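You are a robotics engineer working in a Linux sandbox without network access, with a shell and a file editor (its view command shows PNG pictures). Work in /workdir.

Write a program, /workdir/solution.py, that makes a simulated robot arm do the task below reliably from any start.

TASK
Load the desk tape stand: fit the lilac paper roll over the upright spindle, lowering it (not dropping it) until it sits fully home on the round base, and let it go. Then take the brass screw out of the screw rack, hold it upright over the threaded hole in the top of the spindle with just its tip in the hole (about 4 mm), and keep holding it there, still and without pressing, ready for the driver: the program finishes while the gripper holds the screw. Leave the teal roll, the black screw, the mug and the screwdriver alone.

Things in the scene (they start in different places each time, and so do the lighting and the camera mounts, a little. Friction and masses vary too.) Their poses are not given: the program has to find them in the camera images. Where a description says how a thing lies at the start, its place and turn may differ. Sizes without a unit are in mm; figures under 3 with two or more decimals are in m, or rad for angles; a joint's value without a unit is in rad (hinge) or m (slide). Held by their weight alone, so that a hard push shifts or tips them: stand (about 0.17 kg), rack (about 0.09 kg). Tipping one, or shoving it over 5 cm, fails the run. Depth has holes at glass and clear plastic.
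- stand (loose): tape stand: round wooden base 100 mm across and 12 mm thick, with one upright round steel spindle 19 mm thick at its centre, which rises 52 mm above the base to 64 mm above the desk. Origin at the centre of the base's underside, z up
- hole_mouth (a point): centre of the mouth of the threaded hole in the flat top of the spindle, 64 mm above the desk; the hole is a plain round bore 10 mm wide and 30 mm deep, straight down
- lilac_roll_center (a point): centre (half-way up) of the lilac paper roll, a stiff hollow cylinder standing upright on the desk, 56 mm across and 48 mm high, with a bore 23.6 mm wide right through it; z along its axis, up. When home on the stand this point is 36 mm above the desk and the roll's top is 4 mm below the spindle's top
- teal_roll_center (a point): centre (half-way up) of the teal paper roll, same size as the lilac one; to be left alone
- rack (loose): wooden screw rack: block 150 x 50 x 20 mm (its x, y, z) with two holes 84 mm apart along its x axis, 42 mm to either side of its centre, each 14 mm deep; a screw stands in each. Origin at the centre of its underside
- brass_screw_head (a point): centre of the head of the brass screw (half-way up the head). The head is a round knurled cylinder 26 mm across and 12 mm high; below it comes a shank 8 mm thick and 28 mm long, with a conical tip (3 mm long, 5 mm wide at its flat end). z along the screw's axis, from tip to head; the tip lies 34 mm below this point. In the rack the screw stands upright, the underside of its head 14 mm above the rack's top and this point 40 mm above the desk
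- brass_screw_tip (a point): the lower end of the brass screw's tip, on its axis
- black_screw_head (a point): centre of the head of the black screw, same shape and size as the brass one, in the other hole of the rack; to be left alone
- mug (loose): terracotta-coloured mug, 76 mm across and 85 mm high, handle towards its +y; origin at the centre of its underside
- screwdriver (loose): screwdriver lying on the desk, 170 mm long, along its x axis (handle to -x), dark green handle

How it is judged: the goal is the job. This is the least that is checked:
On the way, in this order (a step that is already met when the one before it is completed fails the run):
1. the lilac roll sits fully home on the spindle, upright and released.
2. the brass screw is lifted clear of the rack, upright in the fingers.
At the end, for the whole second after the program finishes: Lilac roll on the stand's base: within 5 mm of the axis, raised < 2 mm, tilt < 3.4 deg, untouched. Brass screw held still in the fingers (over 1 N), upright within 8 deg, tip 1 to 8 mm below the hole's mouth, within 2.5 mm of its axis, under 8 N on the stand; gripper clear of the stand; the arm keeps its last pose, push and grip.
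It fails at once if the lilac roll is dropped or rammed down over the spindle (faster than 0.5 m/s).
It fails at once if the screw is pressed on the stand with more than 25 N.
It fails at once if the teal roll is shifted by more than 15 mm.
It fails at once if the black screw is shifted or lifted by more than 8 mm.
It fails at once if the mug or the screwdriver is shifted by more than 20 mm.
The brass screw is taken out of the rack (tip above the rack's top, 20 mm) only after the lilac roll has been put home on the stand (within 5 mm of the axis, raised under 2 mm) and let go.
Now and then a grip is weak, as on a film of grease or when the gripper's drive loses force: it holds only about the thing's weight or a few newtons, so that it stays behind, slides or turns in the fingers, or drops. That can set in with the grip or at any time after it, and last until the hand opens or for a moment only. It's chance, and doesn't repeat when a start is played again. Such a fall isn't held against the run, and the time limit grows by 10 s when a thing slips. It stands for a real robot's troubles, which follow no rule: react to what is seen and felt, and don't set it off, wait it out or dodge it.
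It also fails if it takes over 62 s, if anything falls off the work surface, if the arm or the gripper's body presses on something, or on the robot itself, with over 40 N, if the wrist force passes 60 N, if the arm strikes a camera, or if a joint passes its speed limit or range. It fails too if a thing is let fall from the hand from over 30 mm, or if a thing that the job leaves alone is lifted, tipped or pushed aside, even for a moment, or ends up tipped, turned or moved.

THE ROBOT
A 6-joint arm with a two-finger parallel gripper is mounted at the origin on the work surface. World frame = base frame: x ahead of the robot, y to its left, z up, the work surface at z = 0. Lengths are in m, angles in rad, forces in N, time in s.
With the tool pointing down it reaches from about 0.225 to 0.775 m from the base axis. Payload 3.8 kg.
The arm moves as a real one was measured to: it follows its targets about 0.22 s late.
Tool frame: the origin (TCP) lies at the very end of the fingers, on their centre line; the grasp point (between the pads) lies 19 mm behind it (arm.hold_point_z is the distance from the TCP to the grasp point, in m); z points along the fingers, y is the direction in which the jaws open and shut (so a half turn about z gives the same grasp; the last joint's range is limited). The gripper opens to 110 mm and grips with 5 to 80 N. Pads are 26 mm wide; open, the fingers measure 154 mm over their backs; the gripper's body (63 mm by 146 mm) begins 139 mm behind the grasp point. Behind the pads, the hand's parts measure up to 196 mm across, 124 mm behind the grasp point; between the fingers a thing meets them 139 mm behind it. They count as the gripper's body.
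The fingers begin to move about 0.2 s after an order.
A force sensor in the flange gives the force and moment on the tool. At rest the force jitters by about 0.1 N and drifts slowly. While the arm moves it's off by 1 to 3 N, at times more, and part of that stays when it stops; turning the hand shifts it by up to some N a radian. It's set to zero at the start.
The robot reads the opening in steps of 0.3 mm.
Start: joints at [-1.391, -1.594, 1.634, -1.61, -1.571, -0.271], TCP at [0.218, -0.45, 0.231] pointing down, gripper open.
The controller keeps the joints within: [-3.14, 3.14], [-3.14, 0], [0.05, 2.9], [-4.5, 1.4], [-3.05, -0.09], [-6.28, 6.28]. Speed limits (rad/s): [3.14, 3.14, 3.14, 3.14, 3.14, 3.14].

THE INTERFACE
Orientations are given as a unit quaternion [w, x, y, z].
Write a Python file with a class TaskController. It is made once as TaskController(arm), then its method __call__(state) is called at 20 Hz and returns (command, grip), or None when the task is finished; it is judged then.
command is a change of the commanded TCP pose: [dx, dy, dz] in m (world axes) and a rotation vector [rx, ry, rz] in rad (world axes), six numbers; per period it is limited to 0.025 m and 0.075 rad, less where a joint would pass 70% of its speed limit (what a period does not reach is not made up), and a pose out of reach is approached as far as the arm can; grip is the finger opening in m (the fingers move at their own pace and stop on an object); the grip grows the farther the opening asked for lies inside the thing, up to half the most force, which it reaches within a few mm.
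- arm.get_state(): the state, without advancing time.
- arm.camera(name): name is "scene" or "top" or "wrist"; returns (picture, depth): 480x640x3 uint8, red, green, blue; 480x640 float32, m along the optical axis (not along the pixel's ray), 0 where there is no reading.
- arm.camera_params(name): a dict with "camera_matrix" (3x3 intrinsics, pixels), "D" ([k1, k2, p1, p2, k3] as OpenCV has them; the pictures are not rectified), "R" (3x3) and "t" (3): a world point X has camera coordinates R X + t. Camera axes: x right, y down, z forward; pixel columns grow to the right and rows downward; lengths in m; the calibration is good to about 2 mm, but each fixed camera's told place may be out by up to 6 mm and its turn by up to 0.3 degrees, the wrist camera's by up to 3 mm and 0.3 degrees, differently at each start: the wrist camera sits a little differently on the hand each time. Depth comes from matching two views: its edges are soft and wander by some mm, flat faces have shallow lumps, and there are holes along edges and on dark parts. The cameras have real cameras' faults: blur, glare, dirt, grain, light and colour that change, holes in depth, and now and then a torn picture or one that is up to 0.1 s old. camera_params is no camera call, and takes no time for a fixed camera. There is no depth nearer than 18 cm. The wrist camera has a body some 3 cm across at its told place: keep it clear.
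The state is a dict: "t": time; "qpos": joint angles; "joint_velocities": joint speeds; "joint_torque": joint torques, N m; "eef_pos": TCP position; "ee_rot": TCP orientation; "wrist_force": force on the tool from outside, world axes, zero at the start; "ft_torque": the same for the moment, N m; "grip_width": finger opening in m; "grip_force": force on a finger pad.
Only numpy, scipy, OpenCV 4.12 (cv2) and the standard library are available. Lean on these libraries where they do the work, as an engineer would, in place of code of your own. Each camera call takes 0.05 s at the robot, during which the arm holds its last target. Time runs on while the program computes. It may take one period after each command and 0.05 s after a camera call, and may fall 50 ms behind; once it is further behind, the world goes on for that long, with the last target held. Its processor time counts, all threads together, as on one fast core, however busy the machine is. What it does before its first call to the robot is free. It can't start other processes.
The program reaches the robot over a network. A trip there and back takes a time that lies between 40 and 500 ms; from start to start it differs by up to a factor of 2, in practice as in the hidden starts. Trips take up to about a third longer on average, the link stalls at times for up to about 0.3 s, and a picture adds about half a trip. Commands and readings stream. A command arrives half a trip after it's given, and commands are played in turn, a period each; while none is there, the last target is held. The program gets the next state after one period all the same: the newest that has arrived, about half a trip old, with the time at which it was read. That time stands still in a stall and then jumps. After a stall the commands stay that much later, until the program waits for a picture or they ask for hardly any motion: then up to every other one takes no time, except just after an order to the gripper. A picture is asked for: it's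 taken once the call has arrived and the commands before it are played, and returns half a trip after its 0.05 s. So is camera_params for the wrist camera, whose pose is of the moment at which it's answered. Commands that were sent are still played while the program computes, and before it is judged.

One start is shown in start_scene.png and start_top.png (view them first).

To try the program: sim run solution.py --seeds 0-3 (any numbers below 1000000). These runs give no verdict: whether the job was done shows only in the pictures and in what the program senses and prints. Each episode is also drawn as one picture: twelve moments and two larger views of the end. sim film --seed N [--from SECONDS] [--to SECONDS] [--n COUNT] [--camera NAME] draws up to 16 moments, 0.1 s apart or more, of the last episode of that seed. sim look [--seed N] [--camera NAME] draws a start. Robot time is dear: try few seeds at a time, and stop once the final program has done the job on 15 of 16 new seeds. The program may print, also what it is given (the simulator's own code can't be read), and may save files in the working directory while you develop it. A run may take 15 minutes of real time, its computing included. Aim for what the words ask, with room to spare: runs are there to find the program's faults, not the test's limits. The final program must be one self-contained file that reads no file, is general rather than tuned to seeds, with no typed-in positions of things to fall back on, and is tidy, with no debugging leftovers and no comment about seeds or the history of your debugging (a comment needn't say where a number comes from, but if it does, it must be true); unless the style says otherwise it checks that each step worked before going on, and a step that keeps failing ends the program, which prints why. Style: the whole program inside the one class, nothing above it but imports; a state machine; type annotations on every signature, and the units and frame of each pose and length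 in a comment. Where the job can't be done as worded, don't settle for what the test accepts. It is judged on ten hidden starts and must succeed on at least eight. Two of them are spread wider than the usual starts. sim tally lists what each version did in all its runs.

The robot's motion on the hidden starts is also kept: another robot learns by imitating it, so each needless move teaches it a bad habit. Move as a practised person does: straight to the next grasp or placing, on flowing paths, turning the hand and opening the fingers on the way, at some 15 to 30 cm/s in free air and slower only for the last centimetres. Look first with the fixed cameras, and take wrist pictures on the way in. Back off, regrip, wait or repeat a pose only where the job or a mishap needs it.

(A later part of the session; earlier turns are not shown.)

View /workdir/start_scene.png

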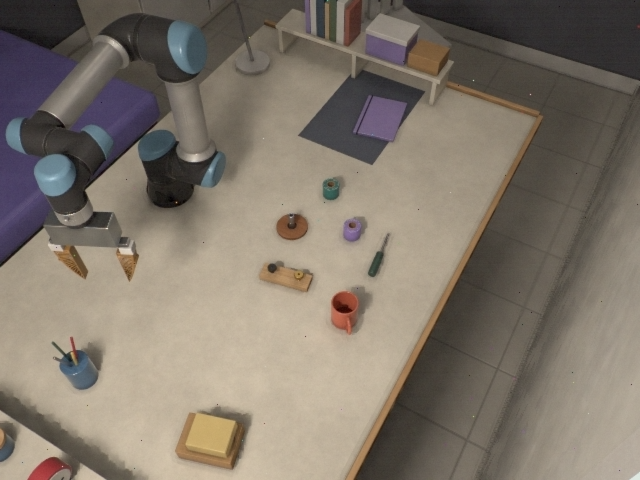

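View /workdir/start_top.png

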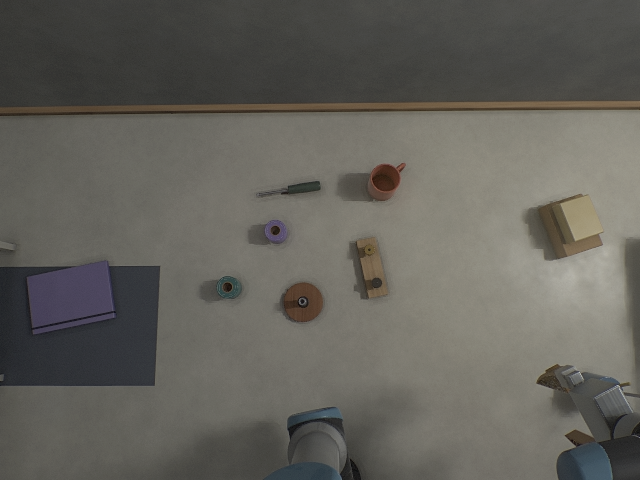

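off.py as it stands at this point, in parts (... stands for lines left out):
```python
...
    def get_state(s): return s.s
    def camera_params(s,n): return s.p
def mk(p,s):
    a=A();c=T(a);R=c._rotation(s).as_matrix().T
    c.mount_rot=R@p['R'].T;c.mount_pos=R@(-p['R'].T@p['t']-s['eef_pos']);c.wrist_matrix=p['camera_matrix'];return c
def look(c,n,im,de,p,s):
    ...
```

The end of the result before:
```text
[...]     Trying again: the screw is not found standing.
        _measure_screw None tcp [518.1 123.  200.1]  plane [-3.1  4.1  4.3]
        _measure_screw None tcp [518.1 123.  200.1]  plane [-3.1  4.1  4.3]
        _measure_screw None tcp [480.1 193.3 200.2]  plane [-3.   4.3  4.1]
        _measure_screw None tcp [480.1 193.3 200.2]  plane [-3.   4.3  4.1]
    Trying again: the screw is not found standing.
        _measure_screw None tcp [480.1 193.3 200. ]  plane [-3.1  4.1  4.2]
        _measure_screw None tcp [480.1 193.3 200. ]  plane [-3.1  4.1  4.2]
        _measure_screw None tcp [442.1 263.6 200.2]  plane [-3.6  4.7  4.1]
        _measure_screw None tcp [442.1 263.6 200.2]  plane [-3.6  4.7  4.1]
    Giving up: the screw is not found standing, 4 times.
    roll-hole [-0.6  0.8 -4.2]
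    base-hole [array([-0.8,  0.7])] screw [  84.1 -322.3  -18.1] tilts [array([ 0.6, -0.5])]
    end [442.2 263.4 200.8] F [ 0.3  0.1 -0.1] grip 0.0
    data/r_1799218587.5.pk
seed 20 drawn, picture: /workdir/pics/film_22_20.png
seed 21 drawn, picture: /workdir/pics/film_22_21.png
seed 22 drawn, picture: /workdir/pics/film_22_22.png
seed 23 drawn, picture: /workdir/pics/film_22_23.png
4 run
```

```bash
cd /workdir; cat > show2.py <<'E'
import pickle,sys,numpy as np,cv2
T=[]
for a in sys.argv[1:]:
    f,st,k=a.split(':');d=pickle.load(open(f,'rb'))
    P=[p for p in d['pics'] if p[4]==st]
    for i in map(int,k.split(',')):
        c=P[i][1][:360,:,::-1].copy();c=np.clip(c*(140/np.percentile(c,70)),0,255).astype(np.uint8);cv2.putText(c,f[-9:]+st+' %.1f'%P[i][3]['t'],(5,15),0,.5,(0,255,255),1);T.append(c)
while len(T)%3:T.append(T[0]*0)
cv2.imwrite('m.png',np.vstack([np.hstack(T[i:i+3]) for i in range(0,len(T),3)]))
E
python3 show2.py data/r_1799218586.3.pk:_find_screw:0,1,3 data/r_1799218589.3.pk:_find_screw:0,1,3 data/r_1799218587.5.pk:_find_screw:0,1,3 data/r_1799218573.1.pk:_find_roll:0 data/r_1799218573.1.pk:_reach_roll:1 data/r_1799218573.1.pk:_carry_roll:1
```

View /workdir/m.png

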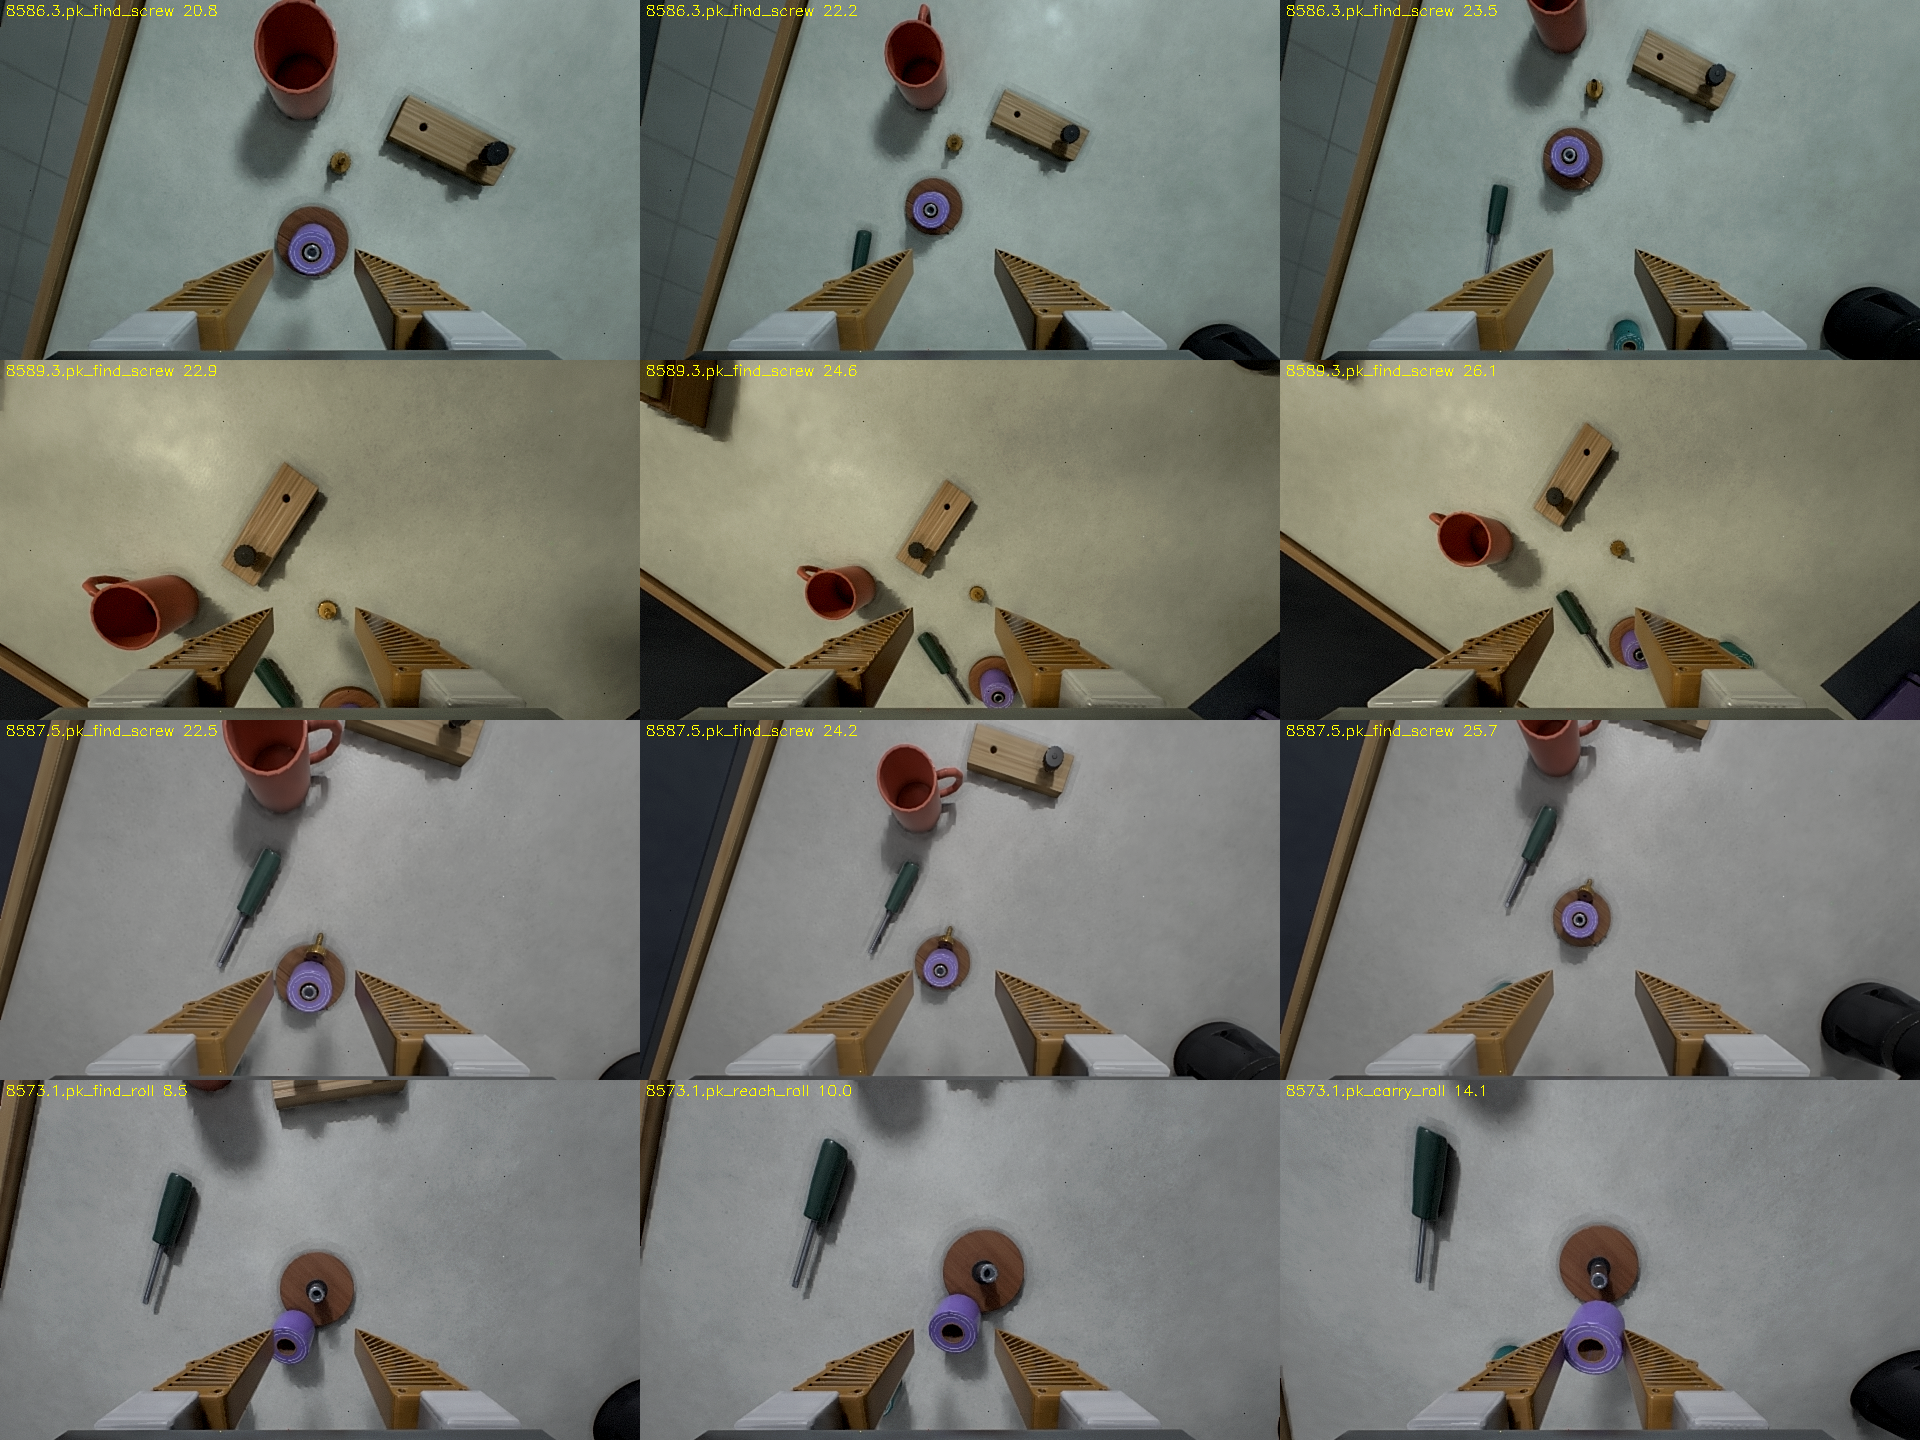

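```bash
cd /workdir; cp solution.py v1.py; cat > solution.py <<'E'
from types import SimpleNamespace
from typing import Any, Generator, Optional

import cv2
import numpy as np
from scipy.ndimage import gaussian_filter1d
from scipy.optimize import least_squares
from scipy.signal import convolve
from scipy.spatial.transform import Rotation


class TaskController:
    """Fits the lilac roll over the spindle, then holds the brass screw's tip in its hole.

    A state machine. Each state is a generator method that yields one motion
    command per period and returns the name of the next state:

        survey -> reach_roll -> grip_roll -> carry_roll -> seat_roll -> release_roll
        -> reach_screw -> grip_screw -> carry_screw -> insert_screw -> check_screw

    The states find_roll, find_screw and park_screw deal with slips.

    Every length and position is in m, angle in rad, force in N and time in s.
    Positions, directions and orientations are in the world frame (z up from
    the desk) unless marked as tool frame.
    """

    Steps = Generator[np.ndarray, None, Any]  # commands: world translation (m), rotation vector (rad)

    PERIOD = 0.05  # s
    UP = np.array([0.0, 0.0, 1.0])  # world frame
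    WORK_CENTRE, WORK_REACH = np.array([0.45, 0.0]), np.array([0.36, 0.65])  # m, world x y searched
    WARM, GREEN, LIGHT = 0, 1, 2  # colour layers of a view

    # Sizes of the things (m); a TOP is a world z.
    BASE_RADIUS, BASE_TOP, SPINDLE_TOP = 0.050, 0.012, 0.064
    ROLL_RADIUS, ROLL_HEIGHT = 0.028, 0.048
    RACK_HALF_LENGTH, RACK_HALF_WIDTH, RACK_TOP, RACK_HOLE = 0.075, 0.025, 0.020, 0.042
    HEAD_RADIUS, SCREW_LENGTH = 0.013, 0.040
    RACKED_TOP, PARKED_TOP = 0.046, 0.076  # of a screw in the rack, and right down in the spindle

    # Radii of round edges as the wrist camera shows them (m): the base's rim, the
    # roll's core, the socket in the screw's head, and the ring on top of the spindle.
    RIM_RADIUS, CORE_RADIUS, SOCKET_RADIUS = 0.0491, 0.0138, 0.0033
    MOUTH_RADIUS, CROWN_RADIUS = 0.0057, 0.0088

    # Finger openings (m), and the bite: how far the TCP reaches below a thing's top (m).
    ROLL_OPEN, ROLL_SHUT, ROLL_BITE = 0.080, 0.0533, 0.030
    SCREW_OPEN, SCREW_SHUT, SCREW_BITE = 0.048, 0.0224, 0.020
    PARKED_BITE = 0.013  # keeps the fingers off the roll

    LOOK_GAP = 0.032  # m, TCP above a thing's top for the picture on the way in
    CLEARANCE = 0.022  # m, fingers or load above whatever they pass over
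    STAND_OFF = 0.040  # m, how far short of the spindle a load does not yet hide it
    TIP_DEPTH = 0.004  # m, screw's tip below the hole's mouth at the end

    FAST, LIFT, NEAR, ENTER, CREEP = 0.28, 0.16, 0.07, 0.02, 0.005  # m/s
    TURN_RATE = 1.0  # rad/s
    FIRM_GRIP, WEAK_GRIP, NO_GRIP = 6.0, 4.0, 0.05  # N on a pad
    MAX_FAILURES = 4  # of one kind

    def __init__(self, arm: Any) -> None:
        cv2.setNumThreads(1)
        self.arm = arm
        self.states = {
            "survey": self._survey,
            "reach_roll": self._reach_roll,
            "grip_roll": self._grip_roll,
            "carry_roll": self._carry_roll,
            "seat_roll": self._seat_roll,
            "release_roll": self._release_roll,
            "reach_screw": self._reach_screw,
            "grip_screw": self._grip_screw,
            "carry_screw": self._carry_screw,
            "insert_screw": self._insert_screw,
            "check_screw": self._check_screw,
            "find_roll": self._find_roll,
            "find_screw": self._find_screw,
            "park_screw": self._park_screw,
        }
        self.running = self._survey()
        self.failures: dict[str, int] = {}

        self.sensed = arm.get_state()
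        self.target = self.sensed["eef_pos"].copy()  # m, world: commanded TCP position
        self.target_rot = self._hand_rot()  # world: commanded TCP orientation
        self.grip = self.sensed["grip_width"]  # m, commanded opening

        told = arm.camera_params("wrist")
        to_tool = self.target_rot.as_matrix().T
        self.wrist_matrix = told["camera_matrix"]  # pixels
        self.mount_rot = to_tool @ told["R"].T  # tool frame: the wrist camera's axes
        self.mount_pos = to_tool @ (-told["R"].T @ told["t"] - self.target)  # m, tool frame
        self.mount_error = 0.0  # m, tool frame y: where that camera sees the fingers' middle

        self.roll = np.zeros(3)  # m, world: centre of the roll's top face
        self.screw = np.zeros(3)  # m, world: centre of the brass screw's top face
        self.stand = np.zeros(3)  # m, world: centre of the base's top face
        self.clutter = np.zeros((0, 3))  # m, world: points on the things to keep clear of
        self.scene_aligned = False  # whether the fixed camera's error has been taken out
        self.hole_known = False  # whether self.stand is centred on the hole itself
        self.hole_rot = self.target_rot  # world: TCP orientation when the hole was seen
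        self.held_end = np.zeros(3)  # m, tool frame: centre of the held thing's lower end
        self.held_axis = -self.UP  # tool frame: direction from that end to its top

    def __call__(self, state: dict) -> Optional[tuple[np.ndarray, float]]:
        self.sensed = state
        while True:
            try:
                step = next(self.running)
            except StopIteration as stop:
                if stop.value == "finished":
                    return None
                self.running = self.states[stop.value]()
                continue
            self.target = self.target + step[:3]
            self.target_rot = Rotation.from_rotvec(step[3:]) * self.target_rot
            return step, self.grip

    def _retry(self, why: str, next_state: str) -> str:
        """Counts a failed step, and ends the program if it keeps failing."""
        self.failures[why] = self.failures.get(why, 0) + 1
        if self.failures[why] >= self.MAX_FAILURES:
            return self._give_up(f"{why}, {self.MAX_FAILURES} times")
        print(f"Trying again: {why}.")
        return next_state

    @staticmethod
    def _give_up(why: str) -> str:
        print(f"Giving up: {why}.")
        return "finished"

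    # ------------------------------------------------------------------ states

    def _survey(self) -> Steps:
        """Finds the things with the top camera or, failing that, the scene camera."""
        roll = stand = screw = None
        for camera in ("top", "scene"):
            view = self._look(camera)
            if roll is None:
                roll = self._spot_roll(view, self.WORK_CENTRE, self.WORK_REACH, self.ROLL_HEIGHT, 0.003)
            if stand is None:
                stand = self._spot_stand(view)
            if screw is None:
                screw = self._spot_racked_screw(view)
            if roll is not None and stand is not None and screw is not None:
                self.roll, self.stand, self.screw = roll, stand, screw
                self._map_clutter(view)
                return "reach_roll"
        yield np.zeros(6)
        return self._retry("the roll, the stand or the rack is not in sight", "survey")

    def _reach_roll(self) -> Steps:
        """Comes over the roll, sights it and lowers the fingers around it."""
        rot = self._clear_turn(self.roll, self.ROLL_OPEN, self.roll[2] - self.ROLL_BITE)
        yield from self._travel(self.roll + self.LOOK_GAP * self.UP, rot, opening=self.ROLL_OPEN)
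        yield from self._settle(sideways_only=True)
        seen = self._measure_roll(self._look("wrist"), self.roll, 0.025)
        if seen is None:
            return self._retry("the roll is not where it was", "find_roll")
        if not self.scene_aligned:
            self._align_scene(seen.top - self.roll)
        self.roll = seen.top - self.target_rot.apply([0, self.mount_error, 0])
        axis = seen.axis if self._tilt(seen.axis) > 0.05 else self.UP
        yield from self._descend_on(self.roll, axis, self.ROLL_BITE)
        self._note_held(self.roll, axis, self.ROLL_HEIGHT, self.target)
        return "grip_roll"

    def _grip_roll(self) -> Steps:
        if (yield from self._close(self.ROLL_SHUT)):
            return "carry_roll"
        yield from self._open(self.ROLL_OPEN)
        return self._retry("the grip on the roll is weak", "grip_roll")

    def _carry_roll(self) -> Steps:
        """Brings the roll almost to the spindle, where one picture shows them both."""
        rot = self._clear_turn(self.stand, self.ROLL_OPEN, self.BASE_TOP + self.held_end[2], camera_first=True)
        if not (yield from self._hover(rot, self.STAND_OFF)):
            return self._retry("the roll slipped out", "find_roll")
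        view = self._look("wrist")
        roll = self._measure_roll(view, self._held_top(self.ROLL_HEIGHT), 0.015)
        if roll is None or not self._sight_spindle(view):
            return self._retry("the roll or the spindle is not seen from above", "carry_roll")
        self._note_held(roll.top, roll.axis, self.ROLL_HEIGHT, view.tcp)
        if self._tilt(roll.axis) > 0.03:
            return self._retry("the roll has turned in the fingers", "carry_roll")
        self.mount_error = (self.held_end + 0.7 * self.ROLL_HEIGHT * self.held_axis)[1]  # between the pads
        return "seat_roll"

    def _seat_roll(self) -> Steps:
        """Lowers the roll over the spindle until the base is felt."""
        home = self.stand - self.target_rot.apply(self.held_end)  # m, world: TCP with the roll home
        mouth = home + (self.SPINDLE_TOP - self.BASE_TOP) * self.UP  # and with it at the spindle's top
        legs = [(mouth + 0.016 * self.UP, self.LIFT), (mouth + 0.004 * self.UP, 0.05),
                (mouth - 0.003 * self.UP, self.ENTER), (home + 0.005 * self.UP, self.NEAR),
                (home + 0.001 * self.UP, self.ENTER)]
        rest_force = self.sensed["wrist_force"][2]
        if (yield from self._move(legs, force_limit=rest_force + 7.0, holding=True)):
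            yield from self._creep(home[2] - 0.003, rest_force + 3.0)
        yield from self._ease_off()
        if abs(self.target[2] - home[2]) < 0.0015:  # felt at the right height: let go while looking
            self.grip = self.ROLL_OPEN
            yield np.zeros(6)
        if self._confirm_home(self._look("wrist")):
            return "release_roll"
        still_held = self.grip == self.ROLL_SHUT and self._holding()
        return self._retry("the roll did not go home", "carry_roll" if still_held else "find_roll")

    def _release_roll(self) -> Steps:
        if (yield from self._open(self.ROLL_OPEN)):
            return "reach_screw"
        return self._retry("the fingers do not open", "release_roll")

    def _reach_screw(self) -> Steps:
        """Comes over the screw, sights it and lowers the fingers around its head."""
        bite = self.PARKED_BITE if self.screw[2] > self.SPINDLE_TOP else self.SCREW_BITE
        rot = self._clear_turn(self.screw, self.SCREW_OPEN, self.screw[2] - bite)
        yield from self._travel(self.screw + self.LOOK_GAP * self.UP, rot, opening=self.SCREW_OPEN)
        yield from self._settle(sideways_only=True)
        seen = self._standing_screw(self._look("wrist"), self.screw)
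        if seen is None:
            return self._retry("the screw is not where it was", "find_screw")
        self.screw = seen - self.target_rot.apply([0, self.mount_error, 0])
        yield from self._descend_on(self.screw, self.UP, bite)
        self._note_held(self.screw, self.UP, self.SCREW_LENGTH, self.target)
        return "grip_screw"

    def _grip_screw(self) -> Steps:
        if (yield from self._close(self.SCREW_SHUT)):
            return "carry_screw"
        yield from self._open(self.SCREW_OPEN)
        return self._retry("the grip on the screw is weak", "grip_screw")

    def _carry_screw(self) -> Steps:
        """Brings the screw over the hole and sights it in the fingers.

        The hand is turned as it was when the hole was seen, so that the
        camera's mounting error is the same in both and cancels.
        """
        if not (yield from self._hover(self.hole_rot, 0.0 if self.hole_known else self.STAND_OFF)):
            return self._retry("the screw slipped out", "find_screw")
        view = self._look("wrist")
        expected = self._held_top(self.SCREW_LENGTH)
        screw = self._measure_screw(view, expected, 0.012)
        if screw is None:
            return self._retry("the screw is not seen in the fingers", "carry_screw")
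        # The small face gives only a rough tilt, which counts once the screw has slipped.
        slipped = abs(screw.top[2] - expected[2]) > 0.002 or self._tilt(screw.axis) > 0.09
        axis = screw.axis if slipped else self.UP
        self._note_held(screw.top, axis, self.SCREW_LENGTH, view.tcp)
        if self._tilt(axis) > 0.06:
            return self._retry("the screw has turned in the fingers", "carry_screw")
        if self.hole_known:
            base = self._measure_base(view)
            if base is not None and np.linalg.norm(base - self.stand) > 0.0035:
                self.hole_known = False
                return self._retry("the stand has moved", "carry_screw")
        elif not self._sight_spindle(view):
            return self._retry("the hole is not seen from above", "carry_screw")
        return "insert_screw"

    def _insert_screw(self) -> Steps:
        """Lowers the tip into the hole, feeling for the spindle's top."""
        # m, world: TCP with the tip at the hole's mouth
        mouth = np.r_[self.stand[:2], self.SPINDLE_TOP] - self.target_rot.apply(self.held_end)
        legs = [(mouth + 0.016 * self.UP, self.NEAR), (mouth + 0.004 * self.UP, 0.06),
                (mouth + 0.001 * self.UP, self.ENTER)]
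        rest_force = self.sensed["wrist_force"][2]
        if ((yield from self._move(legs, force_limit=rest_force + 4.0, holding=True))
                and (yield from self._creep(mouth[2] - self.TIP_DEPTH, rest_force + 2.5))):
            return "check_screw"
        yield from self._ease_off()
        if not self._holding():
            return self._retry("the screw slipped out", "find_screw")
        self.hole_known = False
        return self._retry("the tip did not go into the hole", "carry_screw")

    def _check_screw(self) -> Steps:
        """Ends the job if the screw stands at its depth in a firm grip."""
        yield from self._settle()
        tip = np.r_[self.stand[:2], self.SPINDLE_TOP - self.TIP_DEPTH]  # m, world: where it belongs
        top = tip + self.SCREW_LENGTH * self.target_rot.apply(self.held_axis)
        screw = self._measure_screw(self._look("wrist"), top, 0.012)
        if not self._holding():
            return self._retry("the screw slipped out", "find_screw")
        if screw is None:
            return self._retry("the screw is not seen in the fingers", "check_screw")
        error = screw.top - top
        if error[2] > 0.002 or np.linalg.norm(error[:2]) > 0.002 or self._tilt(screw.axis) > 0.12:
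            self.hole_known = False
            return self._retry("the tip did not go into the hole", "carry_screw")
        if error[2] < -0.0015 or self.sensed["grip_force"] < self.WEAK_GRIP:
            return self._retry("the screw is loose in the fingers", "park_screw")
        print("Done: the roll is home and the screw is held with its tip in the hole.")
        return "finished"

    def _park_screw(self) -> Steps:
        """Lets a loosely held screw down into the spindle, to take hold of it afresh."""
        self.screw = np.r_[self.stand[:2], self.PARKED_TOP]
        low = np.r_[self.target[:2], self.PARKED_TOP - self.PARKED_BITE]  # m, world: TCP
        if not (yield from self._move([(low, self.ENTER)], force_limit=self.sensed["wrist_force"][2] + 4.0)):
            yield from self._ease_off()
        yield from self._open(self.SCREW_OPEN)
        yield from self._move([(low, self.ENTER)])
        self._note_held(self.screw, self.UP, self.SCREW_LENGTH, self.target)
        return "grip_screw"

    def _find_roll(self) -> Steps:
        """Looks for the roll after it has left the fingers."""
        lost_at = self.sensed["eef_pos"]
        yield from self._open(self.ROLL_OPEN)
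        for vantage in self._vantages(lost_at):
            view = yield from self._look_from(vantage)
            if self._confirm_home(view):
                return "reach_screw"
            guess = self._spot_roll(view, lost_at, 0.25, self.ROLL_HEIGHT, 0.002)
            roll = None if guess is None else self._measure_roll(view, guess, 0.01)
            if roll is not None:
                self.roll = roll.top
                return "reach_roll"
        return self._give_up("the roll has toppled or is out of sight")

    def _find_screw(self) -> Steps:
        """Looks for the screw, in the rack and in the spindle, after it has left the fingers."""
        lost_at = self.sensed["eef_pos"]
        yield from self._open(self.SCREW_OPEN)
        for vantage in self._vantages(lost_at):
            view = yield from self._look_from(vantage)
            for place in (self.screw, np.r_[self.stand[:2], self.PARKED_TOP]):
                top = self._standing_screw(view, place)
                if top is not None:
                    self.screw = top
                    return "reach_screw"
        return self._give_up("the screw has toppled or is out of sight")

    # ------------------------------------------------------------------ poses

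    def _hand_rot(self) -> Rotation:
        """The TCP's measured orientation."""
        return Rotation.from_quat(self.sensed["ee_rot"], scalar_first=True)

    def _holding(self) -> bool:
        return self.sensed["grip_force"] > self.NO_GRIP

    @staticmethod
    def _tilt(axis: np.ndarray) -> float:
        """A direction's angle from the vertical (rad)."""
        return float(np.arctan2(np.hypot(axis[0], axis[1]), axis[2]))

    def _lean(self, axis: np.ndarray) -> Rotation:
        """The shortest turn from the vertical to a direction."""
        return Rotation.align_vectors([axis], [self.UP])[0]

    def _downward(self) -> Rotation:
        """The orientation pointing straight down with the jaws' present heading."""
        jaws = self.target_rot.apply([0, 1, 0])
        return Rotation.from_euler("xz", [np.pi, np.arctan2(jaws[0], -jaws[1])])

    def _note_held(self, top: np.ndarray, axis: np.ndarray, length: float, tcp: np.ndarray) -> None:
        """Records in the tool frame a thing with the given top (m, world) while the TCP is at tcp."""
        self.held_end, self.held_axis = self.target_rot.inv().apply([top - length * axis - tcp, axis])

    def _held_top(self, length: float) -> np.ndarray:
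        """Where the top of the held thing should be (m, world)."""
        return self.target + self.target_rot.apply(self.held_end + length * self.held_axis)

    def _vantages(self, place: np.ndarray) -> list[np.ndarray]:
        """TCP positions (m, world) from which to search around place, the present one first."""
        behind = self._downward().apply([1.0, 0, 0])  # away from the camera's side
        return [self.target] + [np.r_[place[:2], 0.17] + back * behind for back in (0.05, 0.14)]

    def _clear_turn(self, centre: np.ndarray, opening: float, tcp_z: float,
                    camera_first: bool = False) -> Rotation:
        """The downward orientation nearest the present one with room for the fingers.

        They stand around centre (m, world) and reach down to world height tcp_z.
        With camera_first, the camera's side of the hand leads on the way there.
        """
        downward, turns = self._downward(), np.radians(np.arange(-90, 91, 5))
        tool_x, tool_y = np.array([np.cos(turns), np.sin(turns)]), np.array([-np.sin(turns), np.cos(turns)])
        points = self.clutter[self.clutter[:, 2] > tcp_z - 0.002] - centre
        points = (points @ downward.as_matrix())[:, :2]  # m, tool frame
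        distance = np.linalg.norm(points, axis=1)
        points = points[(distance > opening / 2 - 0.005) & (distance < 0.13)]
        beside = np.abs(points @ tool_x) - 0.013  # m, past a finger's side
        beyond = np.abs(points @ tool_y) - (opening / 2 + 0.022)  # m, past its back
        room = np.hypot(beside.clip(0), beyond.clip(0)).min(axis=0, initial=0.016)
        merit = room - 0.004 * np.abs(turns)
        way = downward.inv().apply(centre - self.target)[:2]  # m, tool frame
        if camera_first and np.linalg.norm(way) > 0.06:
            askew = np.abs(np.arctan2(way @ tool_y, -way @ tool_x))
            merit -= 0.006 * (askew - 0.8).clip(0)
        return downward * Rotation.from_euler("z", turns[np.argmax(merit)])

    # ------------------------------------------------------------------ motion

    def _move(self, legs: list[tuple], force_limit: float = np.inf, holding: bool = False,
              opening: Optional[float] = None) -> Steps:
        """Flows through legs of (TCP position in m, speed in m/s[, orientation]), world frame.

        Corners are rounded, and the fingers go to opening (m) half-way along. Returns
        False at once if the upward force passes force_limit or what it is holding is lost.
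        """
        pos, rot, steps = self.target, self.target_rot, []
        for goal, speed, *turn_to in legs:
            new_rot = turn_to[0] if turn_to else rot
            change = np.r_[goal - pos, (new_rot * rot.inv()).as_rotvec()]
            time = max(np.linalg.norm(change[:3]) / speed, np.linalg.norm(change[3:]) / self.TURN_RATE)
            count = int(np.ceil(time / self.PERIOD - 0.001))
            steps += [change / max(count, 1)] * count
            pos, rot = goal, new_rot
        if steps:
            window = np.hanning(9)[1:-1, None]
            steps = convolve(np.array(steps), window / window.sum(), method="direct")
        for index, step in enumerate(steps):
            if self.sensed["wrist_force"][2] > force_limit or (holding and not self._holding()):
                return False
            if opening is not None and 2 * index >= len(steps):
                self.grip = opening
            yield step
        return True

    def _travel(self, goal: np.ndarray, rot: Rotation, holding: bool = False,
                opening: Optional[float] = None) -> Steps:
        """Arcs the TCP, and what it is holding, over the clutter to goal (m, world)."""
        start, across = self.target, goal[:2] - self.target[:2]
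        length = np.linalg.norm(across)
        if length < self.STAND_OFF + 0.005:
            legs = [(np.r_[start[:2], max(start[2], goal[2])], self.LIFT), (goal, self.LIFT, rot)]
        else:
            offsets = self.clutter[:, :2] - start[:2]
            along = np.clip(offsets @ across / length**2, 0, 1)
            below = self.clutter[np.linalg.norm(offsets - along[:, None] * across, axis=1) < 0.075, 2]
            safe_z = below.max(initial=self.SPINDLE_TOP) + self.CLEARANCE + (self.held_end[2] if holding else 0)
            arrive_z = max(safe_z, goal[2] if holding else goal[2] + 0.025)
            legs = [(np.r_[start[:2], max(start[2], safe_z)], self.LIFT),
                    (np.r_[goal[:2], arrive_z], self.FAST, rot), (goal, self.LIFT)]
        return (yield from self._move(legs, holding=holding, opening=opening))

    def _hover(self, downward: Rotation, stand_off: float) -> Steps:
        """Brings the held thing to rest, upright, stand_off (m) short of being over the spindle.

        The hand leans from downward only as far as that takes. Returns False if the thing is lost.
        """
        axis = downward.apply(self.held_axis)
        rot = self._lean(axis).inv() * downward if self._tilt(axis) > 0.02 else downward
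        end = np.r_[self.stand[:2], self.SPINDLE_TOP + self.CLEARANCE] + downward.apply([stand_off, 0, 0])
        if (yield from self._travel(end - rot.apply(self.held_end), rot, holding=True)):
            yield from self._settle()
        return self._holding()

    def _descend_on(self, top: np.ndarray, axis: np.ndarray, bite: float) -> Steps:
        """Slides the open fingers along a thing's axis until the TCP is bite below its top (m, world)."""
        yield from self._move([(top + 0.008 * axis, self.LIFT, self._lean(axis) * self._downward()),
                               (top - (bite - 0.004) * axis, self.NEAR), (top - bite * axis, 0.04)])

    def _creep(self, end_z: float, force_limit: float) -> Steps:
        """Creeps the TCP down to world height end_z (m); False if the upward force passes force_limit."""
        while self.target[2] > end_z + 1e-6:
            if self.sensed["wrist_force"][2] > force_limit:
                return False
            lagging = self.sensed["eef_pos"][2] - self.target[2] > 0.0025
            drop = 0.0 if lagging else min(self.CREEP * self.PERIOD, self.target[2] - end_z)
            yield np.array([0, 0, -drop, 0, 0, 0])
        return True

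    def _ease_off(self) -> Steps:
        """Takes back any push by raising the target to where the hand is."""
        rise = np.clip(self.sensed["eef_pos"][2] - self.target[2], 0, 0.02)
        yield np.array([0, 0, rise, 0, 0, 0])

    def _settle(self, sideways_only: bool = False) -> Steps:
        """Lets the arm catch up with its target; where it cannot, the target moves to the arm."""
        for _ in range(30):
            error = self.sensed["eef_pos"] - self.target
            there = np.linalg.norm(error[:2]) < 0.0012 if sideways_only else np.linalg.norm(error) < 0.0008
            if there and (self._hand_rot() * self.target_rot.inv()).magnitude() < 0.01:
                return
            yield np.zeros(6)
        self.target, self.target_rot = self.sensed["eef_pos"].copy(), self._hand_rot()

    def _look_from(self, vantage: np.ndarray) -> Steps:
        """Goes to a TCP position (m, world) and returns the wrist camera's view."""
        yield from self._travel(vantage, self._downward())
        yield from self._settle()
        return self._look("wrist")

    def _close(self, opening: float) -> Steps:
        """Closes the fingers to opening (m); True once the grip is firm."""
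        self.grip = opening
        for _ in range(26):
            yield np.zeros(6)
            if self.sensed["grip_force"] > self.FIRM_GRIP:
                return True
        return False

    def _open(self, opening: float) -> Steps:
        """Opens the fingers to opening (m); True once they have let go."""
        self.grip = opening
        for _ in range(30):
            if self.sensed["grip_width"] > opening - 0.016:
                return True
            yield np.zeros(6)
        return False

    # ------------------------------------------------------------------ pictures

    def _look(self, camera: str) -> SimpleNamespace:
        """Takes a picture and refers its colours and heights to the desk's.

        The view has, per pixel, points (m, world) and layers (WARM, GREEN, LIGHT and
        height); the camera's eye (m, world) and projection; and the tcp (m, world).
        """
        picture, depth = self.arm.camera(camera)
        self.sensed = self.arm.get_state()
        tcp, hand = self.sensed["eef_pos"], self._hand_rot().as_matrix()
        if camera == "wrist":
            matrix, axes, eye = self.wrist_matrix, hand @ self.mount_rot, tcp + hand @ self.mount_pos
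            middle, span, bands = eye, 0.3, (0.004, 0.002)  # m, the patch of desk and its roughness
        else:
            told = self.arm.camera_params(camera)
            matrix, axes, eye = told["camera_matrix"], told["R"].T, -told["R"].T @ told["t"]
            middle, span, bands = self.WORK_CENTRE, 0.4, (0.008, 0.005)
            maps = cv2.initUndistortRectifyMap(matrix, told["D"], None, matrix, depth.shape[::-1], cv2.CV_32FC1)
            picture = cv2.remap(picture, *maps, cv2.INTER_LINEAR)
            depth = cv2.remap(depth, *maps, cv2.INTER_NEAREST)
        depth = np.where(depth > 0, depth, np.float32(np.nan))

        sample = self._cloud(depth, axes @ np.linalg.inv(matrix), eye, 6).reshape(-1, 3)
        near = (np.abs(sample[:, 2]) < 0.04) & (np.linalg.norm(sample[:, :2] - middle[:2], axis=1) < span)
        desk, on_desk = self._fit_plane(sample[near], eye, bands)
        if camera == "wrist":  # its depth is fine enough to correct its own tilt and height
            axes = Rotation.from_rotvec([-desk[1], desk[0], 0]).as_matrix() @ axes
            eye = eye - desk[2] * self.UP
        points = self._cloud(depth, axes @ np.linalg.inv(matrix), eye, 1)
        if camera != "wrist":
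            points[..., 2] -= (points[..., :2] - eye[:2]) @ desk[:2] + desk[2]

        white = np.median(picture[::6, ::6].reshape(-1, 3)[near][on_desk], axis=0)
        mix = np.array([[1, 0, -1], [-0.5, 1, -0.5], [0.3, 0.59, 0.11]]) / white
        layers = np.dstack([cv2.transform(picture.astype(np.float32), mix), points[..., 2]])
        return SimpleNamespace(points=points, layers=layers, eye=eye, tcp=tcp,
                               projection=matrix @ np.c_[axes.T, -axes.T @ eye])

    @staticmethod
    def _cloud(depth: np.ndarray, rays: np.ndarray, eye: np.ndarray, stride: int) -> np.ndarray:
        """The point (m, world) at each stride-th pixel; rays takes a pixel to its direction."""
        v, u = (np.float32(axis) for axis in np.ogrid[:depth.shape[0]:stride, :depth.shape[1]:stride])
        return np.dstack([(ray[0] * u + (ray[1] * v + ray[2])) * depth[::stride, ::stride] + start
                          for ray, start in zip(np.float32(rays), np.float32(eye))])

    @staticmethod
    def _pixels(view: SimpleNamespace, points: np.ndarray) -> np.ndarray:
        """Column and row at which points (m, world) are seen."""
        pixels = points @ view.projection[:, :3].T + view.projection[:, 3]
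        return (pixels[..., :2] / pixels[..., 2:]).astype(np.float32)

    @staticmethod
    def _plan(view: SimpleNamespace, centre: np.ndarray, reach: float | np.ndarray, z: float,
              cell: float) -> SimpleNamespace:
        """Redraws a view on the level plane at world height z, within reach of centre (m, world).

        Rows run along world x and columns along world y, each cell (m) wide.
        """
        corner = centre[:2] - reach
        rows, columns = np.broadcast_to(np.round(2 * reach / cell) + 1, 2)
        warp = view.projection @ [[0, cell, corner[0]], [cell, 0, corner[1]], [0, 0, z], [0, 0, 1]]
        warm, green, light, height = cv2.split(cv2.warpPerspective(
            view.layers, warp, (int(columns), int(rows)), flags=cv2.INTER_LINEAR | cv2.WARP_INVERSE_MAP))
        shade = cv2.GaussianBlur(light, (0, 0), 1.0) + 0.05
        return SimpleNamespace(warm=warm / shade, green=green / shade, light=light, height=height,
                               corner=corner, cell=cell, z=z)

    @staticmethod
    def _ring_mean(plan: SimpleNamespace, image: np.ndarray, inner: float, outer: float) -> np.ndarray:
        """The mean of image between radii inner and outer (m) about each cell of a plan."""
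        size = int(outer / plan.cell) + 1
        radius = np.hypot(*np.mgrid[-size:size + 1, -size:size + 1]) * plan.cell
        ring = ((radius >= inner) & (radius < outer)).astype(np.float32)
        return cv2.filter2D(image.astype(np.float32), -1, ring / ring.sum())

    @staticmethod
    def _peak(plan: SimpleNamespace, score: np.ndarray, least: float, border: float) -> Optional[np.ndarray]:
        """The best-scoring point (m, world) inside a plan's border (m), if it reaches least."""
        skip = int(border / plan.cell)
        inner = score[skip:-skip, skip:-skip]
        index = np.array(np.unravel_index(inner.argmax(), inner.shape)) + skip
        return np.r_[plan.corner + index * plan.cell, plan.z] if inner.max() >= least else None

    # ------------------------------------------------------------------ rough search

    def _spot_roll(self, view: SimpleNamespace, centre: np.ndarray, reach: float | np.ndarray,
                   z: float, cell: float) -> Optional[np.ndarray]:
        """The centre (m, world) of a lilac ring at about world height z."""
        plan = self._plan(view, centre, reach + 0.04, z, cell)
        lilac = np.clip((-plan.green - 0.5 * plan.warm - 0.08) / 0.1, 0, 1)
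        lilac *= ~(np.abs(plan.height - z) > 0.015)  # a hole in the depth rules nothing out
        score = (self._ring_mean(plan, lilac, self.CORE_RADIUS, self.ROLL_RADIUS)
                 - self._ring_mean(plan, lilac, self.ROLL_RADIUS, 0.04)
                 - 0.5 * self._ring_mean(plan, lilac, 0.0, 0.011))
        return self._peak(plan, score, 0.25, 0.04)

    def _spot_stand(self, view: SimpleNamespace) -> Optional[np.ndarray]:
        """The centre (m, world) of a low wooden disc."""
        plan = self._plan(view, self.WORK_CENTRE, self.WORK_REACH + 0.06, self.BASE_TOP, 0.003)
        wood = np.clip((plan.warm - 0.12) / 0.18, 0, 1) * ~(np.abs(plan.height - self.BASE_TOP) > 0.012)
        score = (self._ring_mean(plan, wood, 0.02, self.BASE_RADIUS)
                 - self._ring_mean(plan, wood, self.BASE_RADIUS, 0.062))
        return self._peak(plan, score, 0.55, 0.06)

    def _spot_racked_screw(self, view: SimpleNamespace) -> Optional[np.ndarray]:
        """The top (m, world) of the brighter, warmer screw in the rack, a wooden oblong."""
        centre, reach, angle = self.WORK_CENTRE, self.WORK_REACH, 0.0
        for cell, turns in ((0.006, np.arange(0, 180, 15)), (0.002, np.arange(-12, 13, 3))):  # m, degrees
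            plan = self._plan(view, centre, reach + 0.09, self.RACK_TOP, cell)
            wood = np.clip((plan.warm - 0.1) / 0.15, 0, 1) * (plan.green > -0.07)
            wood *= ~(np.abs(plan.height - 0.03) > 0.026)
            size = int(0.095 / cell)
            x, y = np.mgrid[-size:size + 1, -size:size + 1] * cell
            angles, scores = angle + np.radians(turns), []
            for turn in angles:
                outside = np.maximum(np.abs(x * np.cos(turn) + y * np.sin(turn)) - self.RACK_HALF_LENGTH,
                                     np.abs(y * np.cos(turn) - x * np.sin(turn)) - self.RACK_HALF_WIDTH)
                block, margin = outside <= 0, (outside > 0) & (outside < 0.013)
                scores.append(cv2.filter2D(wood, -1, np.float32(block / block.sum() - margin / margin.sum())))
            best = int(np.argmax([score.max() for score in scores]))
            centre, reach, angle = self._peak(plan, scores[best], 0.45, 0.09), 0.012, angles[best]
            if centre is None:
                return None
        to_hole = self.RACK_HOLE * np.array([np.cos(angle), np.sin(angle)])
        tops = [np.r_[centre[:2] + side * to_hole, self.RACKED_TOP] for side in (-1, 1)]
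        heads = [self._plan(view, top, 0.007, self.RACKED_TOP, 0.002) for top in tops]
        return tops[int(np.argmax([head.warm.mean() + head.light.mean() for head in heads]))]

    def _map_clutter(self, view: SimpleNamespace) -> None:
        """Notes all that stands on the desk, but for the arm and the two things to grasp."""
        height = cv2.medianBlur(np.nan_to_num(view.points[..., 2]), 3)
        arm = cv2.dilate((height > 0.15).astype(np.uint8), np.ones((13, 13), np.uint8)) > 0
        points = np.dstack([view.points[..., :2], height])[(height > 0.012) & ~arm].astype(float)
        for top, radius in ((self.roll, self.ROLL_RADIUS), (self.screw, self.HEAD_RADIUS)):
            points = points[np.linalg.norm(points[:, :2] - top[:2], axis=1) > radius + 0.009]
        self.clutter = points

    def _align_scene(self, error: np.ndarray) -> None:
        """Shifts all that the fixed camera saw by its error (m, world) in x and y."""
        for seen in (self.stand, self.screw, self.clutter):
            seen[..., :2] += error[:2]
        self.scene_aligned = True

    # ------------------------------------------------------------------ fine measurement

    @staticmethod
    def _fit_plane(points: np.ndarray, origin: np.ndarray, bands: tuple) -> tuple[np.ndarray, np.ndarray]:
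        """The main plane through points (m, world), and which of them lie within bands (m) of it.

        The plane is given by its slopes in x and y and its height at origin.
        """
        design = np.c_[points[:, :2] - origin[:2], np.ones(len(points))]
        plane = np.array([0, 0, np.median(points[:, 2])])
        for band in bands:
            on_plane = np.abs(points[:, 2] - design @ plane) < band
            plane = np.linalg.lstsq(design[on_plane], points[on_plane, 2], rcond=None)[0]
        return plane, on_plane

    @staticmethod
    def _misfit(unknowns: np.ndarray, design: np.ndarray, values: np.ndarray) -> np.ndarray:
        return design @ unknowns - values

    def _fit_circle(self, view: SimpleNamespace, centre: Optional[np.ndarray], radius: float, bands: tuple,
                    layer: int, sign: int, last_row: float = np.inf) -> Optional[np.ndarray]:
        """Refines the centre (m, world) of a level round edge where a layer rises (sign 1) or falls.

        The edge is sought within each of bands (m) in turn, above last_row of the picture.
        """
        if centre is None:
            return None
        angles = np.linspace(0, 2 * np.pi, 120, endpoint=False)
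        normals = np.c_[np.cos(angles), np.sin(angles), 0 * angles]
        image = np.ascontiguousarray(view.layers[..., layer])
        blur = 3.0 if layer == self.LIGHT else 6.0  # samples; colour is coarser than brightness
        for band in bands:
            offsets = np.arange(-band, band, 0.0002)
            pixels = self._pixels(view, centre + normals[:, None] * (radius + offsets)[:, None])
            profiles = cv2.remap(image, pixels, None, cv2.INTER_CUBIC)
            slopes = sign * gaussian_filter1d(profiles, blur, axis=1, order=1, mode="nearest")
            strength, edges = slopes.max(axis=1), offsets[slopes.argmax(axis=1)]
            use = pixels[:, len(offsets) // 2, 1] < last_row
            if use.sum() < 25:
                return None
            use &= strength > 0.35 * np.median(strength[use])
            # Unknowns in mm: the centre's shift, and the radius' growth, which eight rows hold near 0.
            design = np.r_[np.c_[normals[use, :2], np.ones(use.sum())], [[0, 0, 1]] * 8]
            fit = least_squares(self._misfit, np.zeros(3), loss="soft_l1", f_scale=0.2,
                                args=(design, np.r_[edges[use] * 1000, np.zeros(8)]))
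            centre = centre + np.r_[fit.x[:2], 0] / 1000
        agreeing = np.sum(np.abs(fit.fun[:-8]) < 0.8)
        return centre if agreeing > max(22, 0.45 * use.sum()) and abs(fit.x[2]) < 2.0 else None

    def _fit_face(self, view: SimpleNamespace, centre: Optional[np.ndarray], inner: float,
                  outer: float) -> Optional[SimpleNamespace]:
        """A face between radii inner and outer (m), seen in line with centre (m, world).

        Returns its true centre, top (m, world), and its normal, axis, from the depth.
        """
        if centre is None:
            return None
        u, v = self._pixels(view, centre).astype(int)
        points = view.points[max(v - 50, 0):v + 50, max(u - 50, 0):u + 50].reshape(-1, 3)
        sight = centre - view.eye
        level = (points - view.eye) * (sight[2] / (points[:, 2:] - view.eye[2])) - sight
        radius = np.linalg.norm(level[:, :2], axis=1)
        points = points[(radius > inner) & (radius < outer) & (np.abs(points[:, 2] - centre[2]) < 0.03)]
        if len(points) < 25:
            return None
        plane, _ = self._fit_plane(points, centre, (0.008, 0.003, 0.0025))
        normal = np.r_[-plane[:2], 1]
        top = view.eye + sight * ((np.r_[centre[:2], plane[2]] - view.eye) @ normal) / (sight @ normal)
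        return SimpleNamespace(top=top, axis=normal / np.linalg.norm(normal))

    def _measure_roll(self, view: SimpleNamespace, guess: np.ndarray, reach: float) -> Optional[SimpleNamespace]:
        """The roll's top face within reach of guess (m, world), from the rim of its cardboard core."""
        for slide in (0.0, -0.018, 0.018):  # m, up or down from the guess
            top = self._spot_roll(view, guess, reach, guess[2] + slide, 0.001)
            top = self._fit_circle(view, top, self.CORE_RADIUS, (0.006, 0.005), self.WARM, -1)
            face = self._fit_face(view, top, 0.016, 0.024)
            if face is not None and self._tilt(face.axis) < 0.6:
                return face
        return None

    def _measure_screw(self, view: SimpleNamespace, guess: np.ndarray, reach: float) -> Optional[SimpleNamespace]:
        """The brass screw's top face within reach of guess (m, world), from the dark socket in it."""
        plan = self._plan(view, guess, reach + 0.01, guess[2], 0.0005)
        brass = self._ring_mean(plan, plan.light, 0.0045, 0.009)
        spread = np.sqrt(np.abs(self._ring_mean(plan, plan.light**2, 0.0045, 0.009) - brass**2))
        score = (brass - self._ring_mean(plan, plan.light, 0.0, 0.003) - 0.7 * spread) / (brass + 0.02)
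        score *= self._ring_mean(plan, plan.warm, 0.0045, 0.009) > 0.15
        top = self._peak(plan, score, 0.08, 0.01)
        top = self._fit_circle(view, top, self.SOCKET_RADIUS, (0.002,), self.LIGHT, 1)
        return self._fit_face(view, top, 0.0, 0.0105)

    def _standing_screw(self, view: SimpleNamespace, guess: np.ndarray) -> Optional[np.ndarray]:
        """The top (m, world) of the brass screw, if it stands upright at about guess."""
        seen = self._measure_screw(view, guess, 0.018)
        if seen is None or abs(seen.top[2] - guess[2]) > 0.01 or self._tilt(seen.axis) > 0.3:
            return None
        return seen.top

    def _measure_base(self, view: SimpleNamespace) -> Optional[np.ndarray]:
        """The centre (m, world) of the base's top face, from its rim beyond the fingers."""
        last_row = self._pixels(view, view.tcp + self.target_rot.apply([-0.020, 0, 0]))[1]
        return self._fit_circle(view, self.stand, self.RIM_RADIUS, (0.016, 0.007, 0.006), self.WARM, -1, last_row)

    def _measure_hole(self, view: SimpleNamespace, guess: np.ndarray) -> Optional[np.ndarray]:
        """The hole's mouth (m, world), from both edges of the bright ring around it."""
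        guess = np.r_[guess[:2], self.SPINDLE_TOP]
        inner = self._fit_circle(view, guess, self.MOUTH_RADIUS, (0.003, 0.002), self.LIGHT, 1)
        outer = self._fit_circle(view, guess, self.CROWN_RADIUS, (0.003, 0.002), self.LIGHT, -1)
        if inner is None or outer is None or np.linalg.norm(inner - outer) > 0.0016:
            return None
        return (inner + outer) / 2

    def _sight_spindle(self, view: SimpleNamespace) -> bool:
        """Updates the stand's place if two of its base, its top in depth and its hole agree."""
        base = self._measure_base(view)
        guess, reach = (self.stand, 0.020) if base is None else (base, 0.013)  # m, world
        points = view.points[np.abs(view.points[..., 2] - self.SPINDLE_TOP - 0.0005) < 0.0025]
        points = points[np.linalg.norm(points[:, :2] - guess[:2], axis=1) < reach]
        crown = points.mean(axis=0) if len(points) > 50 else None
        hole = self._measure_hole(view, guess if crown is None else crown)
        places = np.array([place[:2] for place in (base, crown, hole) if place is not None])
        if len(places) >= 2:
            places = places[np.linalg.norm(places - np.median(places, axis=0), axis=1) < 0.0013]
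        if len(places) < 2:
            return False
        self.stand[:2] = places.mean(axis=0)
        return True

    def _confirm_home(self, view: SimpleNamespace) -> bool:
        """Whether the roll is seen home on the stand; if so, notes where it and the hole are."""
        home = self.stand + self.ROLL_HEIGHT * self.UP  # m, world: its top
        roll = self._measure_roll(view, home, 0.012)
        if (roll is None or abs(roll.top[2] - home[2]) > 0.002 or self._tilt(roll.axis) > 0.06
                or np.linalg.norm(roll.top[:2] - home[:2]) > 0.012):
            return False
        hole = self._measure_hole(view, roll.top)
        self.hole_known, self.hole_rot = hole is not None, self._downward()
        if self.hole_known:
            self.stand[:2] = hole[:2]
        angles = np.linspace(0, 2 * np.pi, 36, endpoint=False)
        rim = roll.top + self.ROLL_RADIUS * np.c_[np.cos(angles), np.sin(angles), 0 * angles]
        self.clutter = np.r_[self.clutter, rim]
        return True
E
python3 - <<'E'
s=open('devtail.py').read()
s=s.replace("s.tries","s.failures").replace(",np.round(s.last_fit,2).tolist() if s.last_fit else '','plane',view.plane*1e3","").replace("if VERBOSE or r is None or s.failures:","if VERBOSE or r is None:")
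s=s.replace("            print('end',","            print('mount %.2f screw-in-hand y %.2f'%(s.mount_error*1e3,s.held_end[1]*1e3))\n            print('end',")
open('devtail.py','w').write(s)
s=open('off.py').read()
s=s[:s.index("_pk=T")].replace("""a=A();c=T(a);""","""a=A();a.s=s;a.p=p;c=T(a);return c;""")
open('off.py','w').write(s)
E
cat > replay.py <<'E'
# replays recorded pictures with the present code and reports margins
import pickle,glob,sys,numpy as np,time
from off import *
pk=T._peak;S=[]
def peak(plan,score,least,border):
    k=int(border/plan.cell);S.append(score[k:-k,k:-k].max());return pk(plan,score,least,border)
T._peak=staticmethod(peak)
for f in sorted(glob.glob('data/r_*'))[int(sys.argv[1]):]:
    d=pickle.load(open(f,'rb'));c=mk(d['par']['wrist'],d['log'][0][0]);out=[]
    n,im,de,ss,s,p=d['pics'][0];S.clear();t=time.process_time();v=look(c,n,im,de,p,ss)
    c.roll=c._spot_roll(v,c.WORK_CENTRE,c.WORK_REACH,.048,.003);c.stand=c._spot_stand(v);c.screw=c._spot_racked_screw(v);c._map_clutter(v)
    out.append('top %s %.2fs'%(np.array(S),time.process_time()-t))
    r0=[x[4] for x in d['calls'] if x[0]=='_measure_roll'][0];k=[x[4] for x in d['calls'] if x[0]=='_measure_screw']
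    if k: out.append('scr err %.1f'%(np.linalg.norm((k[0].top-c.screw-r0.top+c.roll)[:2])*1e3))
    for name,i,a,stand,r in d['calls']:
        n,im,de,ss,s,p=d['pics'][i];c.sensed=ss;c.target_rot=c._hand_rot();v=look(c,n,im,de,p,ss);c.stand=stand.copy()
        name=name.replace('stand','base');S.clear()
        if s[:5]=='_find':continue
        o=getattr(c,name)(v,*[x if x.ndim else float(x) for x in a])
        if o is None: out.append(name[9:]+' None')
        elif S: out.append(name[9:10]+' %.2f'%S[-1])
    print(f[-9:],' | '.join(out))
E
python3 replay.py 0
```

```text
8061.9.pk top [0.85 0.94 0.8  0.86] 0.63s | scr err 5.0 | r 0.93 | r 0.88 | r 0.86 | s 0.61 | s 0.53 | s 0.54
8063.6.pk top [0.89 0.9  0.73 0.86] 0.61s | scr err 4.2 | r 0.93 | r 0.85 | r 0.71 | s 0.70 | s 0.77 | s 0.77
8065.1.pk top [0.85 0.9  0.81 0.88] 0.60s | scr err 7.8 | r 0.94 | r 0.88 | r 0.83 | s 0.66 | s 0.61 | s 0.62
8287.7.pk top [0.85 0.92 0.79 0.82] 0.47s | scr err 6.5 | r 0.92 | r 0.88 | r 0.77 | s 0.68 | s 0.65 | s 0.64
8288.6.pk top [0.8  0.94 0.82 0.81] 0.51s | scr err 8.5 | r 0.91 | r 0.87 | r 0.83 | s 0.47 | s 0.54 | s 0.52
8291.1.pk top [0.83 0.94 0.74 0.84] 0.52s | scr err 5.9 | r 0.92 | r 0.87 | r 0.77 | s 0.62 | s 0.68 | s 0.67
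8295.4.pk top [0.87 0.94 0.73 0.84] 0.51s | scr err 6.9 | r 0.93 | r 0.89 | r 0.87 | s 0.61 | s 0.72 | s 0.72
8334.4.pk top [0.82 0.94 0.72 0.87] 0.61s | scr err 1.8 | r 0.93 | r 0.88 | r 0.89 | s 0.69 | s 0.66 | s 0.66
8337.2.pk top [0.86 0.92 0.66 0.72] 0.51s | scr err 4.6 | r 0.93 | r 0.88 | r 0.90 | s 0.55 | s 0.52 | s 0.50
8338.0.pk top [0.84 0.92 0.75 0.85] 1.04s | scr err 7.4 | r 0.91 | r 0.86 | r 0.85 | s 0.74 | s 0.75 | s 0.74
8339.9.pk top [0.81 0.94 0.78 0.85] 0.56s | scr err 3.0 | r 0.94 | r 0.89 | r 0.86 | s 0.64 | s 0.69 | s 0.71
8456.6.pk top [0.87 0.94 0.73 0.84] 0.54s | scr err 6.8 | r 0.92 | r 0.86 | r 0.87 | s 0.59 | s 0.73 | s 0.72
8457.5.pk top [0.83 0.93 0.84 0.86] 0.52s | scr err 4.5 | r 0.92 | r 0.88 | r 0.89 | s 0.69 | s 0.52 | s 0.56
8460.0.pk top [0.8  0.91 0.72 0.85] 0.53s | scr err 3.5 | r 0.89 | r 0.88 | r 0.86 | s 0.52 | s 0.65 | s 0.67
8484.7.pk top [0.84 0.92 0.75 0.85] 0.52s | scr err 7.4 | r 0.91 | r 0.91 | r 0.86 | r 0.85 | s 0.79 | s 0.73 | s 0.73
8573.1.pk top [0.86 0.6  0.76 0.83] 0.50s | r 0.92 | r 0.70 | r 0.79 | r 0.77 | r 0.77 | r 0.78
8586.3.pk top [0.77 0.93 0.75 0.84] 0.81s | scr err 1.0 | r 0.92 | r 0.91 | r 0.86 | r 0.67 | s 0.76
8587.5.pk top [0.91 0.97 0.79 0.86] 0.49s | scr err 4.3 | r 0.92 | r 0.94 | r 0.88 | r 0.75 | s 0.56
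8589.3.pk top [0.84 0.94 0.76 0.86] 0.45s | scr err 2.0 | r 0.90 | r 0.93 | r 0.85 | r 0.84 | s 0.56
```

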